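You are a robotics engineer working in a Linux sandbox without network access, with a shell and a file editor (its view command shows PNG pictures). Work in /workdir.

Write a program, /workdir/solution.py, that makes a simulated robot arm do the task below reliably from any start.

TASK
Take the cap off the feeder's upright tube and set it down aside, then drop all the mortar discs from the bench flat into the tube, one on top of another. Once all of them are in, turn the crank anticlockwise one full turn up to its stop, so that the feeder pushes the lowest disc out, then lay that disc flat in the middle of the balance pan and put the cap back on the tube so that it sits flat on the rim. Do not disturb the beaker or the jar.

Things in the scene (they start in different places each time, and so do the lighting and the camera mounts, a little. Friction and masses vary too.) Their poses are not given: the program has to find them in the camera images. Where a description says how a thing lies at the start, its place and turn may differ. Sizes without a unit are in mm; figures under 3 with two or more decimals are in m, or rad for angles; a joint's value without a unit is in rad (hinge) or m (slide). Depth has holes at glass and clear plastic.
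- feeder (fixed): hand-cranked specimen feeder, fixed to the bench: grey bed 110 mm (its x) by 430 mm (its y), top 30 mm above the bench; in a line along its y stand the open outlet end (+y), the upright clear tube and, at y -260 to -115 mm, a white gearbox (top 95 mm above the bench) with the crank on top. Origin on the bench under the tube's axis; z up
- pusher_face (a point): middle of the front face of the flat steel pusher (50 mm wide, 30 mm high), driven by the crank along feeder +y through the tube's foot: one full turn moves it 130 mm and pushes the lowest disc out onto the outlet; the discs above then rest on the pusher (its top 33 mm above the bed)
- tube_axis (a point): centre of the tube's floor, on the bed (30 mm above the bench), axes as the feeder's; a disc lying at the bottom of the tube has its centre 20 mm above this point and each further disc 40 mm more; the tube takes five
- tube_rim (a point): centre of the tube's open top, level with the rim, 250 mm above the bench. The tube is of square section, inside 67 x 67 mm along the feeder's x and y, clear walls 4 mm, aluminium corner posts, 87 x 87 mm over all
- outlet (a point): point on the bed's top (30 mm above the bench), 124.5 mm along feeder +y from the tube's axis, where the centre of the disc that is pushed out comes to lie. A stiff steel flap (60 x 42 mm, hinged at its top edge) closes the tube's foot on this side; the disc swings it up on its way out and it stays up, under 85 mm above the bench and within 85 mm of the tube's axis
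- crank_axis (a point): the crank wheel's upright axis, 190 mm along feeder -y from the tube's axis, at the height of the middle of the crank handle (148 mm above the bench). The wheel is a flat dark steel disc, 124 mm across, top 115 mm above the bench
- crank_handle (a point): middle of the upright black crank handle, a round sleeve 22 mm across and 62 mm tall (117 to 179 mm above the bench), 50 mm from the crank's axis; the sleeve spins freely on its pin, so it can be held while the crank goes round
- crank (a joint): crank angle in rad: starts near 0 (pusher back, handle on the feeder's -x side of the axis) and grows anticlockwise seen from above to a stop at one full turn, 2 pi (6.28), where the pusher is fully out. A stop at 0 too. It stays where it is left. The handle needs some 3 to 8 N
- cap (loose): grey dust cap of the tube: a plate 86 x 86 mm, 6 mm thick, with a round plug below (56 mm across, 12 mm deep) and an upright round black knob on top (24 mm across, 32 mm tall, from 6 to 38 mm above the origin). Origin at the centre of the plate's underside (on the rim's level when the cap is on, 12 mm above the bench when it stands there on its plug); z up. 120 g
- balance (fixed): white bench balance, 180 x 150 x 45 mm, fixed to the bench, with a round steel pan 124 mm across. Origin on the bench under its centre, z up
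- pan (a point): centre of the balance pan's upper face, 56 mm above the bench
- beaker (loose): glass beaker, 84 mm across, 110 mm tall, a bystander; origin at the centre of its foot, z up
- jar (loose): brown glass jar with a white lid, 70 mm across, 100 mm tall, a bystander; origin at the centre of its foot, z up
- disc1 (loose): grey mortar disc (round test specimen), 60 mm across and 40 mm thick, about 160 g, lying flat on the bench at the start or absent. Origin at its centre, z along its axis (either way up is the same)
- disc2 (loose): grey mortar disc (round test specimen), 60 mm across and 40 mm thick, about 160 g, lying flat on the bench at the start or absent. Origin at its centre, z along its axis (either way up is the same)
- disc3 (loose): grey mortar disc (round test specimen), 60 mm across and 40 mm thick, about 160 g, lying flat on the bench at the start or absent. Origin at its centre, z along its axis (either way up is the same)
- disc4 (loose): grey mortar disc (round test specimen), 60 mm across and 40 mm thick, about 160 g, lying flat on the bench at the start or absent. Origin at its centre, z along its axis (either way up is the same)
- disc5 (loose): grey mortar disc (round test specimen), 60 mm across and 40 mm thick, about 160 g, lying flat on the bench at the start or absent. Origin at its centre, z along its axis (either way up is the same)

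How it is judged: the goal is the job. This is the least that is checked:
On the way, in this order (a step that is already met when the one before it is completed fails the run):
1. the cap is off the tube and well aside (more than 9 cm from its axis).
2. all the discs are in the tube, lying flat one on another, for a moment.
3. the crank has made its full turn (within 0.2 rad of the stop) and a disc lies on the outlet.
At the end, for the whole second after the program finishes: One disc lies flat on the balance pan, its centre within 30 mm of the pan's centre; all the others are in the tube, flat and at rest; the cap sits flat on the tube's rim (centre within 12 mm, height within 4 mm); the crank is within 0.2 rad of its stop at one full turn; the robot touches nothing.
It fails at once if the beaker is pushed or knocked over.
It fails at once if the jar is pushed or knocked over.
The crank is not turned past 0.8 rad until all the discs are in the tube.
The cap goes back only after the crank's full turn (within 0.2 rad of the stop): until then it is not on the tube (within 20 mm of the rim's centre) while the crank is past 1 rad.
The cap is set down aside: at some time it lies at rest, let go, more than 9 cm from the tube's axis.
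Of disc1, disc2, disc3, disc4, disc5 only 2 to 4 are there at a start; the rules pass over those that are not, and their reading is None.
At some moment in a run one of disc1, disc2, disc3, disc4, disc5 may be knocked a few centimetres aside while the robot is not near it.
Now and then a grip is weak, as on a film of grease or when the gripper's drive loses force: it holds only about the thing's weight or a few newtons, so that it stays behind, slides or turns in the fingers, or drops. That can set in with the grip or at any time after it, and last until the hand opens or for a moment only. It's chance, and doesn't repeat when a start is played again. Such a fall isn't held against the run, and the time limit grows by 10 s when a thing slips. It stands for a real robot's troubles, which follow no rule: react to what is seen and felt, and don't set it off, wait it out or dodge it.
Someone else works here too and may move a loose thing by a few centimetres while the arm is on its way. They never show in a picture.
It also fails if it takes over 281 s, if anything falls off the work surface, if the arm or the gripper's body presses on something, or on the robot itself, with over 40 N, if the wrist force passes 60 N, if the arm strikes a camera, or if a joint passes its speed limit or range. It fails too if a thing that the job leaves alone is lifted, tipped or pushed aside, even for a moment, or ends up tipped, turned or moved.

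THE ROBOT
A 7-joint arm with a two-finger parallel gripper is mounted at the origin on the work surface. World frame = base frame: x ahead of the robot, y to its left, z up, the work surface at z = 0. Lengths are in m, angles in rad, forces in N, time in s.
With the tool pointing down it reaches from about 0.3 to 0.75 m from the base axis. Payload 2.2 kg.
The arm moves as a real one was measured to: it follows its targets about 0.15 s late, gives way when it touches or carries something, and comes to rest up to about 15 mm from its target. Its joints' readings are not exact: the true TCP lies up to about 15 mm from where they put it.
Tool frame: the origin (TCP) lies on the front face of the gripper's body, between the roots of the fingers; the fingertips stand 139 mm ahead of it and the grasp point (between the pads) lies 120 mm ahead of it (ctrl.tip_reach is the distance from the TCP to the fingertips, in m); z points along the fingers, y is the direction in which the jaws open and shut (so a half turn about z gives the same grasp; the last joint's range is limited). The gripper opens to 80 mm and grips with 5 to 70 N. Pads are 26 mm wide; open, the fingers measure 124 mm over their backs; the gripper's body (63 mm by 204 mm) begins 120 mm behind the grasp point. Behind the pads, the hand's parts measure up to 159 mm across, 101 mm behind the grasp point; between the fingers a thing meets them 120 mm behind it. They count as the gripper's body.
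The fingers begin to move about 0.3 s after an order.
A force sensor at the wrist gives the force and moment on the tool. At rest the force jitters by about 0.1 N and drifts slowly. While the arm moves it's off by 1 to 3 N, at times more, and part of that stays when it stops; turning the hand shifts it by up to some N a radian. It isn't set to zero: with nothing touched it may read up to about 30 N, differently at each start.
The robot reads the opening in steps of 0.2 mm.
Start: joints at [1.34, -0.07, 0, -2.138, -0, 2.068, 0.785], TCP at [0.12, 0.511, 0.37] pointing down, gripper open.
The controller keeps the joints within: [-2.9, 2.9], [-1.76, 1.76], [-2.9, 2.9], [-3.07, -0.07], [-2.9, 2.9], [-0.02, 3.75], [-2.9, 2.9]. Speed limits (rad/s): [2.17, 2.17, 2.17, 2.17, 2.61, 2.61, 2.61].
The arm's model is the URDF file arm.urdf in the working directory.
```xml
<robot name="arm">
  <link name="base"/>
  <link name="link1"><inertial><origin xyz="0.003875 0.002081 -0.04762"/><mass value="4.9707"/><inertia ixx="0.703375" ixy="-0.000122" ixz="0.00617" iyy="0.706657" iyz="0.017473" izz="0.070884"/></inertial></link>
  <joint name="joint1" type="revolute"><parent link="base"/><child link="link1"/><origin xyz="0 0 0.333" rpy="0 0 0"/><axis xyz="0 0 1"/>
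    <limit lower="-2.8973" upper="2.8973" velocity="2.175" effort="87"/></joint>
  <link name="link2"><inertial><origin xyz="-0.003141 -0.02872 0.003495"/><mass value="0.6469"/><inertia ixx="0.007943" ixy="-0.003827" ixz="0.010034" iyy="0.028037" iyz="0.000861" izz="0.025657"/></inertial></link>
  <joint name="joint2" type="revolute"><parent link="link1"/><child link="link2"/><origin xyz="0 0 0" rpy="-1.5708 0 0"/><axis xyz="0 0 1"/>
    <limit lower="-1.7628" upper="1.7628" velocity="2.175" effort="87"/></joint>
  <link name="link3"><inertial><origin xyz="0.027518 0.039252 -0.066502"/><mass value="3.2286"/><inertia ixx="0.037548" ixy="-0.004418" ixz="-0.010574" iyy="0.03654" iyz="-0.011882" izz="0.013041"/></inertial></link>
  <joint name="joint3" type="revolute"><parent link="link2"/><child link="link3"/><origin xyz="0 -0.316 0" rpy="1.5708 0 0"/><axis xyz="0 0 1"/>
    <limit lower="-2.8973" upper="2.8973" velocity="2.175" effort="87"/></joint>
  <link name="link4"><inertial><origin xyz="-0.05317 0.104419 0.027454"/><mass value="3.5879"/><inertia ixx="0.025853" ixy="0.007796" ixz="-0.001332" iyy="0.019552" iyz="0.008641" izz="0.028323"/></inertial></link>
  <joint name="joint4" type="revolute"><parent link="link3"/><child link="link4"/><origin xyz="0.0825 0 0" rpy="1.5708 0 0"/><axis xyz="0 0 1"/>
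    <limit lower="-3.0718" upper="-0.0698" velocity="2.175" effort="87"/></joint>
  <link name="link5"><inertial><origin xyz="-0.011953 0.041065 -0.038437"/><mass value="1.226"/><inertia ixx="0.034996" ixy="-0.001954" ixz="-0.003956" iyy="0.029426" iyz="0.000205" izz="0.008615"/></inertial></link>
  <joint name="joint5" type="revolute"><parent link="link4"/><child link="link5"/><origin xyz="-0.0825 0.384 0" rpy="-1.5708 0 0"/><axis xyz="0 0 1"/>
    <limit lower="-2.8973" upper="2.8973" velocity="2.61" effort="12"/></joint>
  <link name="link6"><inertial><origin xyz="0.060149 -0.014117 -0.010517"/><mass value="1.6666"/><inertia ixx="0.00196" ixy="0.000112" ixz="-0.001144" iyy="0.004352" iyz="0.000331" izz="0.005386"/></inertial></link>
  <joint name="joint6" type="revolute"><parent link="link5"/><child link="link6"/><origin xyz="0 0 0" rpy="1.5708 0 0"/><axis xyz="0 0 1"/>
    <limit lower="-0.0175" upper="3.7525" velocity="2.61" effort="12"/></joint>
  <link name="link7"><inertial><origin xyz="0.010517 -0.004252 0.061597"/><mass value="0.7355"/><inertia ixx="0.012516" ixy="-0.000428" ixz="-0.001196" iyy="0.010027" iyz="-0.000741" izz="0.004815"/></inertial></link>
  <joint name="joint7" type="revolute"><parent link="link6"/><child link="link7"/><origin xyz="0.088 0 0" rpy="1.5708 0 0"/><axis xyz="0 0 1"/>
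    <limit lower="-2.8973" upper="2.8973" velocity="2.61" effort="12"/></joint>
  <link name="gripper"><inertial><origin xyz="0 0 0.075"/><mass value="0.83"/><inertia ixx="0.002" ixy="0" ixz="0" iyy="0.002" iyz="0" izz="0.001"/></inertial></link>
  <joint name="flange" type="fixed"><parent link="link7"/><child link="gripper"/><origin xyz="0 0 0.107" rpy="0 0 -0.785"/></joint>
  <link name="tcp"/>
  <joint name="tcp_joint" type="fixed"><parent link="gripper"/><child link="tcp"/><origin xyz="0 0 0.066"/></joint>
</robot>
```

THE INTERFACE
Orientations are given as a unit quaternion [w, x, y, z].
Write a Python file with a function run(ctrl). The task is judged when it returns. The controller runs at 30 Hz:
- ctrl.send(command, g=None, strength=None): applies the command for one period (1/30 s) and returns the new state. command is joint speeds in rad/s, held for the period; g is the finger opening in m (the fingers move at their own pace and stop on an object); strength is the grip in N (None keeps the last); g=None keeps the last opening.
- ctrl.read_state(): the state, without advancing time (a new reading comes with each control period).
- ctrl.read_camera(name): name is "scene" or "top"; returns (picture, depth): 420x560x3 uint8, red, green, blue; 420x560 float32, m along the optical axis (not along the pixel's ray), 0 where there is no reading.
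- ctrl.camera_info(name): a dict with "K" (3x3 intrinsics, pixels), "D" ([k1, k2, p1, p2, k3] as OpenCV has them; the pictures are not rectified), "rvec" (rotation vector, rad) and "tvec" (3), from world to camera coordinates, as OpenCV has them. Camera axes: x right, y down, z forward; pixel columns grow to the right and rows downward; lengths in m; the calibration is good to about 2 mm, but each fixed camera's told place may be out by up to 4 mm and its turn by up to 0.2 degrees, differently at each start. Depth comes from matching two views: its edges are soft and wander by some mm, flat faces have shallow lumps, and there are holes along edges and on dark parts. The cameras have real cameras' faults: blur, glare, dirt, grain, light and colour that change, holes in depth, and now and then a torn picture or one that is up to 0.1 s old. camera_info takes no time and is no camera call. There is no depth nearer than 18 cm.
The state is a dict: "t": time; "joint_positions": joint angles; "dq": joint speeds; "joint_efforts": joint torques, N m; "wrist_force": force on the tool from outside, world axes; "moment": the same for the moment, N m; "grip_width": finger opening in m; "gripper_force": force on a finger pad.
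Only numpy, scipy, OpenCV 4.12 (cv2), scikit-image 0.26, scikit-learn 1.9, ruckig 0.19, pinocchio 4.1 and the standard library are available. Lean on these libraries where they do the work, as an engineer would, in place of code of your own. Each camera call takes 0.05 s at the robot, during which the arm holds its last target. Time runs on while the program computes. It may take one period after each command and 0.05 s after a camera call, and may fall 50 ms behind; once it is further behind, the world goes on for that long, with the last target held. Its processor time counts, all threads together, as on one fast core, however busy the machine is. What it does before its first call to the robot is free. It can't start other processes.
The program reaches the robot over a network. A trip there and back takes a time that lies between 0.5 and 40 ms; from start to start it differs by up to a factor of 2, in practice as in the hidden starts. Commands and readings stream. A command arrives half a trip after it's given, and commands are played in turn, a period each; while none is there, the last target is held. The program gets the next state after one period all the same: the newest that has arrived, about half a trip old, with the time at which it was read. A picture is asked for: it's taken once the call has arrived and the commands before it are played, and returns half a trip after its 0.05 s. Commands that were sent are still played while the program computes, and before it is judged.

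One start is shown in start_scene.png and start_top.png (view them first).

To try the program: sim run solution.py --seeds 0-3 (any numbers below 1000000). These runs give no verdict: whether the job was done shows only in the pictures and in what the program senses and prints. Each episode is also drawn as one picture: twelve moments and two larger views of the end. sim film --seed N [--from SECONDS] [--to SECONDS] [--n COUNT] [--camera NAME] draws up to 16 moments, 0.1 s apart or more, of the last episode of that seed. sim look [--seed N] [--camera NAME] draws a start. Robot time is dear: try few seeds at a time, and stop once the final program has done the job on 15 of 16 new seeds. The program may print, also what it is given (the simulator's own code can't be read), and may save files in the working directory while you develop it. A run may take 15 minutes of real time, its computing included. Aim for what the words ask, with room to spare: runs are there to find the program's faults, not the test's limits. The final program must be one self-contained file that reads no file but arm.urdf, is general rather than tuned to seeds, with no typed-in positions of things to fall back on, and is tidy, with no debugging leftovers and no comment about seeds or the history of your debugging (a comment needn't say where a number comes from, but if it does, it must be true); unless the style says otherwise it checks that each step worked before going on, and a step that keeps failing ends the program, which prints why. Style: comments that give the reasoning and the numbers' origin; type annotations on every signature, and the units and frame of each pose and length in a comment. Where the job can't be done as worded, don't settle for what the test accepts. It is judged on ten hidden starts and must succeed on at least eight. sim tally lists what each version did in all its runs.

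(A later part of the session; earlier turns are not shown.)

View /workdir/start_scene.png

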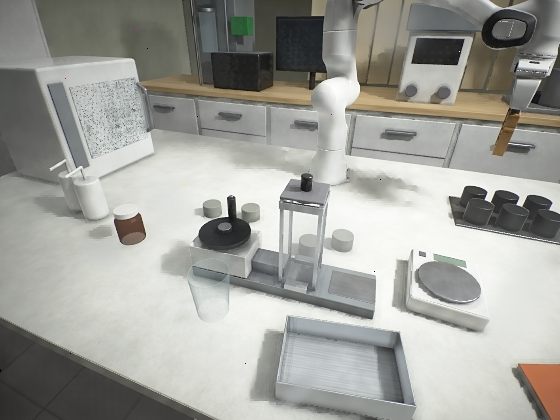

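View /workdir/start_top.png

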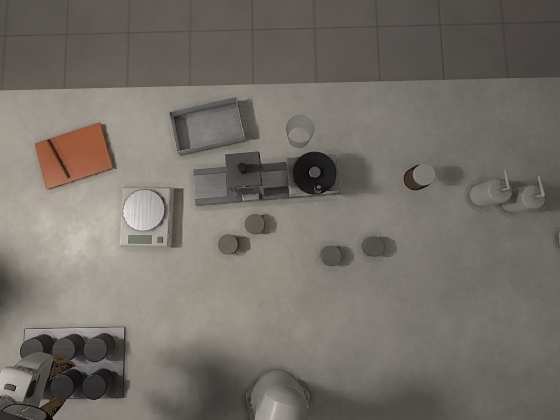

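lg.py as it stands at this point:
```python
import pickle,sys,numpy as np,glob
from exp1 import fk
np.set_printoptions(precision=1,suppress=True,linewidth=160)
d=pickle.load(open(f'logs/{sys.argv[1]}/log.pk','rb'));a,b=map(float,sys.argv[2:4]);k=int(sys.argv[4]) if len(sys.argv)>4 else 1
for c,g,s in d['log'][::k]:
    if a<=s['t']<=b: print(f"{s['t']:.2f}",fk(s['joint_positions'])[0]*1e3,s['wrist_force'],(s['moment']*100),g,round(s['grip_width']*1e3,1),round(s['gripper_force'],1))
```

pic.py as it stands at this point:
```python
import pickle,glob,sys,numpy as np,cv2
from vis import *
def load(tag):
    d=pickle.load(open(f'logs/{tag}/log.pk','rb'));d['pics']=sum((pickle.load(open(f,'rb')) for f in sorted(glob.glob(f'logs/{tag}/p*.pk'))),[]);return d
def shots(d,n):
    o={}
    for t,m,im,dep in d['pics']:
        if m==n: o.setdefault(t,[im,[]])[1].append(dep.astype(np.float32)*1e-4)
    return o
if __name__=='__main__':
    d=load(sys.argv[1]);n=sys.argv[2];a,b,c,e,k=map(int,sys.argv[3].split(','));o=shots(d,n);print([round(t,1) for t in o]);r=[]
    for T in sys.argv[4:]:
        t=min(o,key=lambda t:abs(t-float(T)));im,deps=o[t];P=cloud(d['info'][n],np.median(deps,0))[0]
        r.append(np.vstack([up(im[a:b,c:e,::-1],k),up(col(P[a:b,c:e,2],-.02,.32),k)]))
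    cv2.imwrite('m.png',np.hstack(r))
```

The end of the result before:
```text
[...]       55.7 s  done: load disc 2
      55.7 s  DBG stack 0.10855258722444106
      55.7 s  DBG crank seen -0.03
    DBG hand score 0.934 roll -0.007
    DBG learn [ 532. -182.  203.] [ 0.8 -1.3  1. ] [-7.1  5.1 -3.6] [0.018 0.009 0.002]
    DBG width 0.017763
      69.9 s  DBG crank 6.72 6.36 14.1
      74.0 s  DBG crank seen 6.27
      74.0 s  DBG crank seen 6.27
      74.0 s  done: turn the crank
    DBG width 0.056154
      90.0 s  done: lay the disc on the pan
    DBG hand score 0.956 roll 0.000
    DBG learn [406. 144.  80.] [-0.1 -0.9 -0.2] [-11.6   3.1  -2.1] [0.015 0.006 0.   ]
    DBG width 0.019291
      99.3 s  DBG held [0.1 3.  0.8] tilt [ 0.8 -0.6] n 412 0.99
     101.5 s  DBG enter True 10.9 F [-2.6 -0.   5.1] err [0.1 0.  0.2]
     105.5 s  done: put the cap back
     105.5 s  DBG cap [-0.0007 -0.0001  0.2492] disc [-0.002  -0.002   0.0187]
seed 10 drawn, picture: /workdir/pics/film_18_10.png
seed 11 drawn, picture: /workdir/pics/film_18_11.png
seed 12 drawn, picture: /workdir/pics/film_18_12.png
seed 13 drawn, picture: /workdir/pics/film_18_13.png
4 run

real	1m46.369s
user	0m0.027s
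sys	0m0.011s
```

```bash
cd /workdir; python3 lg.py 122744 20.5 27 3 | cut -c1-110; python3 pic.py 122744 scene 100,260,215,345,4 26.6 41.1 59.9; cp m.png m2.png; python3 pic.py 122744 top 130,300,150,350,3 32.3 51 65; cat > rp.py <<'E'
import sys,numpy as np,solution as S
from pic import load,shots
np.set_printoptions(precision=1,suppress=True,linewidth=160)
class R:
    def __init__(s,tag): s.d=load(tag);s.o={n:shots(s.d,n) for n in('top','scene')};s.t=0;s.i=0
    def camera_info(s,n): return s.d['info'][n]
    def read_camera(s,n):
        o=s.o[n];t=min(o,key=lambda t:abs(t-s.t));s.i+=1;return o[t][0],o[t][1][s.i%len(o[t][1])]
def bench(tag):
    c=R(tag);return c,S.Bench(S.Camera(c,'top'),S.Camera(c,'scene'))
if __name__=='__main__':
  for tag in sys.argv[1:]:
    c,b=bench(tag);print(tag)
    for t in c.o['top']:
        c.t=t;b.look();print(round(t,1),[(b.feeder.local(d.origin)*1e3,round(d.tilt,2)) for d in b.discs],b.cap and (b.feeder.local(b.cap.origin)*1e3,round(b.cap.tilt,2)))
E
python3 rp.py 126140 124174 | sed 's/array//g'
```

View /workdir/m2.png

View /workdir/m.png

```text
20.57 [ 451.4 -125.1   76.6] [ 2.7  8.3 -1.8] [-39.6  19.3  -3. ] 0.08 80.0 0.0
20.67 [ 451.4 -125.1   76.6] [ 2.6  8.4 -1.8] [-40.4  17.9  -1.5] 0.08 80.0 0.0
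21.02 [ 451.3 -125.3   76.7] [ 2.5  8.3 -2. ] [-38.2  18.5  -2.4] 0.08 80.0 0.0
21.12 [ 451.7 -125.5   76.5] [ 2.3  9.3 -1.9] [-33.1  16.1  -0.5] 0.08 80.0 0.0
21.22 [ 451.9 -125.6   75.5] [ 2.3  8.1 -1.7] [-34.8  16.6  -2.5] 0.08 80.0 0.0
21.32 [ 452.2 -125.7   74.4] [ 2.1  8.  -1.9] [-37.   18.1  -1.2] 0.08 80.0 0.0
21.42 [ 452.4 -125.7   74.4] [ 2.4  8.3 -1.7] [-36.4  16.4  -2.2] 0.08 80.0 0.0
21.52 [ 452.4 -125.7   74.4] [ 2.3  8.1 -1.8] [-37.1  15.7  -2.5] 0.08 80.0 0.0
21.62 [ 452.5 -125.7   74.4] [ 2.4  7.8 -1.9] [-35.2  17.8  -4.3] 0.08 80.0 0.0
21.72 [ 452.6 -125.7   73.5] [ 2.   7.7 -0.8] [-35.3  16.   -4. ] 0.08 80.0 0.0
21.82 [ 452.5 -125.7   69.4] [ 2.4  7.4 -0.8] [-35.4  15.6  -1.3] 0.08 80.0 0.0
21.92 [ 452.4 -125.7   63.3] [ 2.8  8.3 -1.8] [-35.9  18.8  -3.2] 0.08 80.0 0.0
22.02 [ 452.6 -125.7   57.7] [ 2.4  8.3 -1.4] [-35.6  19.6  -1.8] 0.08 80.0 0.0
22.12 [ 452.9 -125.7   52.5] [ 2.3  8.6 -1.9] [-35.6  18.7  -2.5] 0.08 80.0 0.0
22.22 [ 453.2 -125.7   47.6] [ 2.2  8.3 -1.1] [-36.3  17.6  -1.2] 0.08 80.0 0.0
22.32 [ 453.3 -125.7   42.5] [ 1.9  7.5 -2. ] [-37.9  15.7  -2.3] 0.08 80.0 0.0
22.42 [ 453.1 -125.6   37.3] [ 2.4  7.8 -1.8] [-34.3  18.3  -2.3] 0.08 80.0 0.0
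22.52 [ 453.  -125.5   32.1] [ 2.2  7.5 -2.6] [-34.   20.7  -1.8] 0.08 80.0 0.0
22.62 [ 453.1 -125.5   27. ] [ 2.2  7.8 -2.2] [-35.7  16.1  -0.7] 0.08 80.0 0.0
22.72 [ 453.2 -125.5   21.9] [ 2.3  7.7 -2.5] [-34.5  17.1  -1.6] 0.08 80.0 0.0
22.82 [ 453.2 -125.5   17.5] [ 2.6  7.9 -2.5] [-36.2  17.9  -1.7] 0.08 80.0 0.0
22.92 [ 453.2 -125.5   16.4] [ 2.7  7.9 -1.1] [-38.6   7.2  -2.4] 0.0 80.0 0.0
23.02 [ 453.3 -125.6   16.4] [ 2.4  7.9 -1.7] [-37.7  13.7  -1.6] 0.0 80.0 0.0
23.12 [ 453.3 -125.5   16.5] [ 2.1  7.8 -1.7] [-35.5  16.2  -1.4] 0.0 80.0 0.0
23.22 [ 453.3 -125.5   16.4] [ 2.   7.9 -1.8] [-35.1  17.4  -1.6] 0.0 80.0 0.0
23.32 [ 453.3 -125.5   16.4] [ 2.1  7.9 -1.7] [-34.3  16.7  -1.2] 0.0 73.7 0.0
23.42 [ 453.3 -125.6   16.4] [ 2.   7.9 -1.8] [-34.   16.3  -0.8] 0.0 64.4 0.0
23.52 [ 453.3 -125.6   16.5] [ 2.5  8.  -2.2] [-21.4   6.7  -1.6] 0.0 56.2 45.0
23.62 [ 453.3 -125.6   16.4] [ 2.4  7.7 -1.9] [-39.9  12.1  -0.4] 0.0 56.2 45.0
23.72 [ 453.3 -125.6   16.5] [ 2.3  7.8 -1.9] [-39.3  13.5  -3.2] 0.0 56.2 45.0
23.82 [ 453.4 -125.6   16.6] [ 1.8  7.9 -4.1] [-33.6  25.3  -1.2] 0.0 56.2 45.0
23.92 [ 453.3 -125.7   20.6] [ 2.1  8.4 -5.2] [-33.4  18.7  -4.1] 0.0 56.2 45.0
24.02 [ 453.3 -126.1   38. ] [ 1.   8.  -6.8] [-36.3  23.   -0.3] 0.0 56.2 45.0
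24.12 [ 454.2 -127.    72.8] [ 0.7  7.7 -5.7] [-36.8  16.9  -3.4] 0.0 56.2 45.0
24.22 [ 450.  -127.   117.1] [ 1.7  7.4 -5.5] [-34.9  30.5  -0.2] 0.0 56.2 45.0
24.32 [ 451.2 -127.8  172. ] [ 0.1  5.7 -2.2] [-39.5  13.3  -3. ] 0.0 56.2 45.0
24.42 [ 451.  -127.6  226.4] [ 2.3  7.8 -2. ] [-37.9  15.9  -2.1] 0.0 56.2 45.0
24.52 [ 449.9 -127.4  270.4] [ 2.5  8.2 -1. ] [-37.2  20.3  -1.9] 0.0 56.2 45.0
24.62 [ 449.9 -127.6  300.3] [2.1 7.6 0.3] [-35.9  17.8  -1.1] 0.0 56.2 45.0
24.72 [ 451.8 -124.9  316. ] [ 1.3  4.7 -0.9] [-75.5  26.5  -3.1] 0.0 56.2 45.0
24.82 [ 459.5 -108.7  320.4] [-0.1  6.2 -1.8] [-85.8  25.8  -0.1] 0.0 56.2 45.0
24.92 [474.6 -76.  319. ] [ 0.6  8.1 -5. ] [-64.2  36.9  -1.4] 0.0 56.2 45.0
25.02 [497.3 -33.4 318.5] [ 1.5  8.3 -5.2] [-37.8  32.1  -2.3] 0.0 56.2 45.0
25.12 [522.1  10.7 318.7] [ 2.7  9.5 -3.6] [-18.6   5.3   2.3] 0.0 56.2 45.0
25.22 [542.6  48.  318.4] [ 2.8 11.4 -5.2] [-0.9  0.7  3.4] 0.0 56.2 45.0
25.32 [556.3  73.1 318. ] [ 5.   9.7 -2.9] [ 6.7 -4.9  3.7] 0.0 56.2 45.0
25.42 [562.   83.7 317.7] [ 3.7  9.9 -4.4] [-0.6 -2.3  2.4] 0.0 56.2 45.0
25.52 [561.3  83.4 315.2] [1.4 7.9 0.5] [-36.4  12.7   3. ] 0.0 56.2 45.0
25.62 [559.8  81.5 299.6] [ 3.2  7.7 -3. ] [-38.7  17.2   3.5] 0.0 56.2 45.0
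25.72 [558.9  81.3 287. ] [ 2.3  8.1 -7.4] [-35.7  19.3   3.6] 0.0 56.2 45.0
25.82 [558.9  81.8 288.1] [ 2.   8.1 -3.8] [-34.8  14.8   3.3] 0.0 56.2 45.0
25.92 [559.1  82.4 290.6] [ 2.3  8.7 -3.5] [-33.9  15.6   3. ] 0.0 56.2 45.0
26.02 [559.1  82.7 292.2] [ 2.3  8.2 -3.5] [-35.6  18.1   3.2] 0.0 56.2 45.0
26.12 [559.1  82.9 292.9] [ 2.8  8.  -3.8] [-34.1  16.6   2.9] 0.0 56.2 45.0
26.22 [559.   82.9 293.1] [ 2.6  7.9 -3.6] [-33.5  17.6   1.7] 0.0 56.2 45.0
26.32 [558.9  83.  293.2] [ 2.5  8.  -3.6] [-33.   17.1   1.2] 0.0 56.2 45.0
26.42 [558.8  83.2 293.4] [ 2.4  7.9 -3.8] [-35.3  17.4   3.6] 0.0 56.2 45.0
26.52 [558.8  83.3 293.6] [ 2.5  8.  -3.8] [-33.8  16.5   2.6] 0.0 56.2 45.0
26.87 [558.7  83.4 293.8] [ 2.3  8.  -3.7] [-35.6  15.5   3.3] 0.0 56.2 45.0
26.97 [558.7  83.4 293.8] [ 2.4  8.  -3.4] [-35.3  15.3   2.6] 0.0 56.2 45.0
[0, 4.6, 14.5, 20.7, 26.6, 35.3, 41.1, 53.9, 59.9, 68.0, 79.8, 91.1, 102.4, 113.7]
[0, 17.9, 32.3, 49.3, 49.7, 50.1, 50.7, 51.2, 65.2, 77.4, 88.7, 100.0, 111.3, 122.6]
126140
0 [(([-207.9, -254.8,   19.5]), 0.0), (([-151.5,  137.4,   19.8]), 0.0), (([-148.6,    1.1,   19.4]), 0.0)] (([ -1.5,   1.2, 248.9]), 0.0)
20.0 [(([-151.9,  136.1,   19.6]), 0.0), (([-206.9, -256.1,   19.1]), 0.0), (([-116.6,   -0.7,   20.5]), 0.0), (([-90.1, 300.8,  26. ]), 0.0)] (([-312.2,  148.7,   13.2]), 0.0)
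35.5 [(([-151.5,  136.3,   19.4]), 0.0), (([-115.8,   -0.5,   20. ]), 0.0), (([-90. , 301.6,  25.8]), 0.0)] (([-312.1,  149.5,   12.4]), 0.0)
36.0 [(([-151.9,  136.8,   19.2]), 0.0), (([-116.6,   -0.7,   20.6]), 0.0), (([-90.2, 300.3,  26. ]), 0.0)] (([-312. ,  148.8,   12.4]), 0.0)
36.4 [(([-115.6,   -0.8,   20.7]), 0.0), (([-151.7,  136.9,   19.3]), 0.0)] (([-311.5,  149.7,   12.4]), 0.0)
51.4 [(([-88.2, 299.7,  26.2]), 0.0), (([-116.6,   -0.5,   20.7]), 0.0)] (([-312.7,  148.9,   12.5]), 0.0)
51.9 [(([-115.9,    0.2,   20.6]), 0.0), (([-90.3, 299.7,  26.4]), 0.0)] (([-312.2,  148.4,   11.9]), 0.0)
52.9 [(([-116.2,   -0.9,   20.3]), 0.0), (([-90.3, 300.4,  26.4]), 0.0)] (([-312. ,  149.1,   12.5]), 0.0)
53.4 [(([-116. ,   -0.2,   20.2]), 0.0), (([-90.5, 299.8,  25.8]), 0.0)] (([-311.9,  149.1,   12.4]), 0.0)
54.1 [(([-115.1,   -0.6,   20.8]), 0.0)] (([-311.9,  148.4,   12.6]), 0.0)
68.9 [(([-90.6, 300.1,  25.9]), 0.0)] (([-312.6,  149.5,   12.3]), 0.0)
69.5 [] (([-311.8,  148.7,   12.6]), 0.0)
87.6 [(([ -3.4, 122.9,  49.1]), 0.0), (([-89., 300.,  26.]), 0.0)] (([-312.7,  149.9,   12.5]), 0.0)
103.1 [(([-142.7,  343.1,   75.5]), 0.0), (([-90.3, 299.9,  25.7]), 0.0)] (([-313. ,  149.2,   12.2]), 0.0)
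118.9 [(([-142.4,  342.9,   75.6]), 0.0)] (([ -0.8,   0.3, 249. ]), 0.0)
124174
0 [(([-177.7,  186.7,   19.8]), 0.0), (([-232.3, -223.1,   20.8]), 0.0), (([-134.5,  371.1,   26.4]), 0.0)] (([  0. ,   0.8, 250. ]), 0.0)
18.9 [(([-178.9,  185.6,   19.6]), 0.0), (([-231.4, -222.5,   21.6]), 0.0), (([-132.8,  371.9,   25.6]), 0.0)] (([-187.9,  -32.4,   11.6]), 0.0)
19.4 [(([-178.4,  185.6,   19.7]), 0.0), (([-231.8, -223.2,   21.4]), 0.0), (([-133.4,  370.8,   26.2]), 0.0)] (([-186.9,  -31.9,   11.9]), 0.0)
19.9 [(([-178.7,  186.3,   19.7]), 0.0), (([-232.1, -223.8,   21.1]), 0.0), (([-132.7,  371.4,   26. ]), 0.0)] (([-186.3,  -31.3,   11.9]), 0.0)
20.4 [(([-178.1,  186.7,   20.4]), 0.0), (([-231.4, -222.7,   21.6]), 0.0)] (([-188.4,  -31.5,   11.7]), 0.0)
36.1 [(([-137.3,  202. ,   20.5]), 0.0), (([-132.7,  370.2,   26.6]), 0.0)] (([-188.2,  -32.6,   12.2]), 0.0)
36.6 [(([-136.7,  202. ,   20.1]), 0.0), (([-133.9,  371. ,   26.2]), 0.0)] (([-185.3,  -32.7,   11.8]), 0.0)
37.4 [(([-137.2,  201.9,   20.8]), 0.0), (([-133.1,  371. ,   26.6]), 0.0)] (([-188.8,  -32.4,   11.9]), 0.0)
37.8 [(([-137.6,  202. ,   20.4]), 0.0), (([-133.3,  371. ,   25.5]), 0.0)] (([-187.8,  -31.8,   11.4]), 0.0)
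38.4 [(([-136.6,  203.2,   20.3]), 0.0), (([-133.6,  370.6,   25.6]), 0.0)] (([-185.9,  -32. ,   11.9]), 0.0)
```

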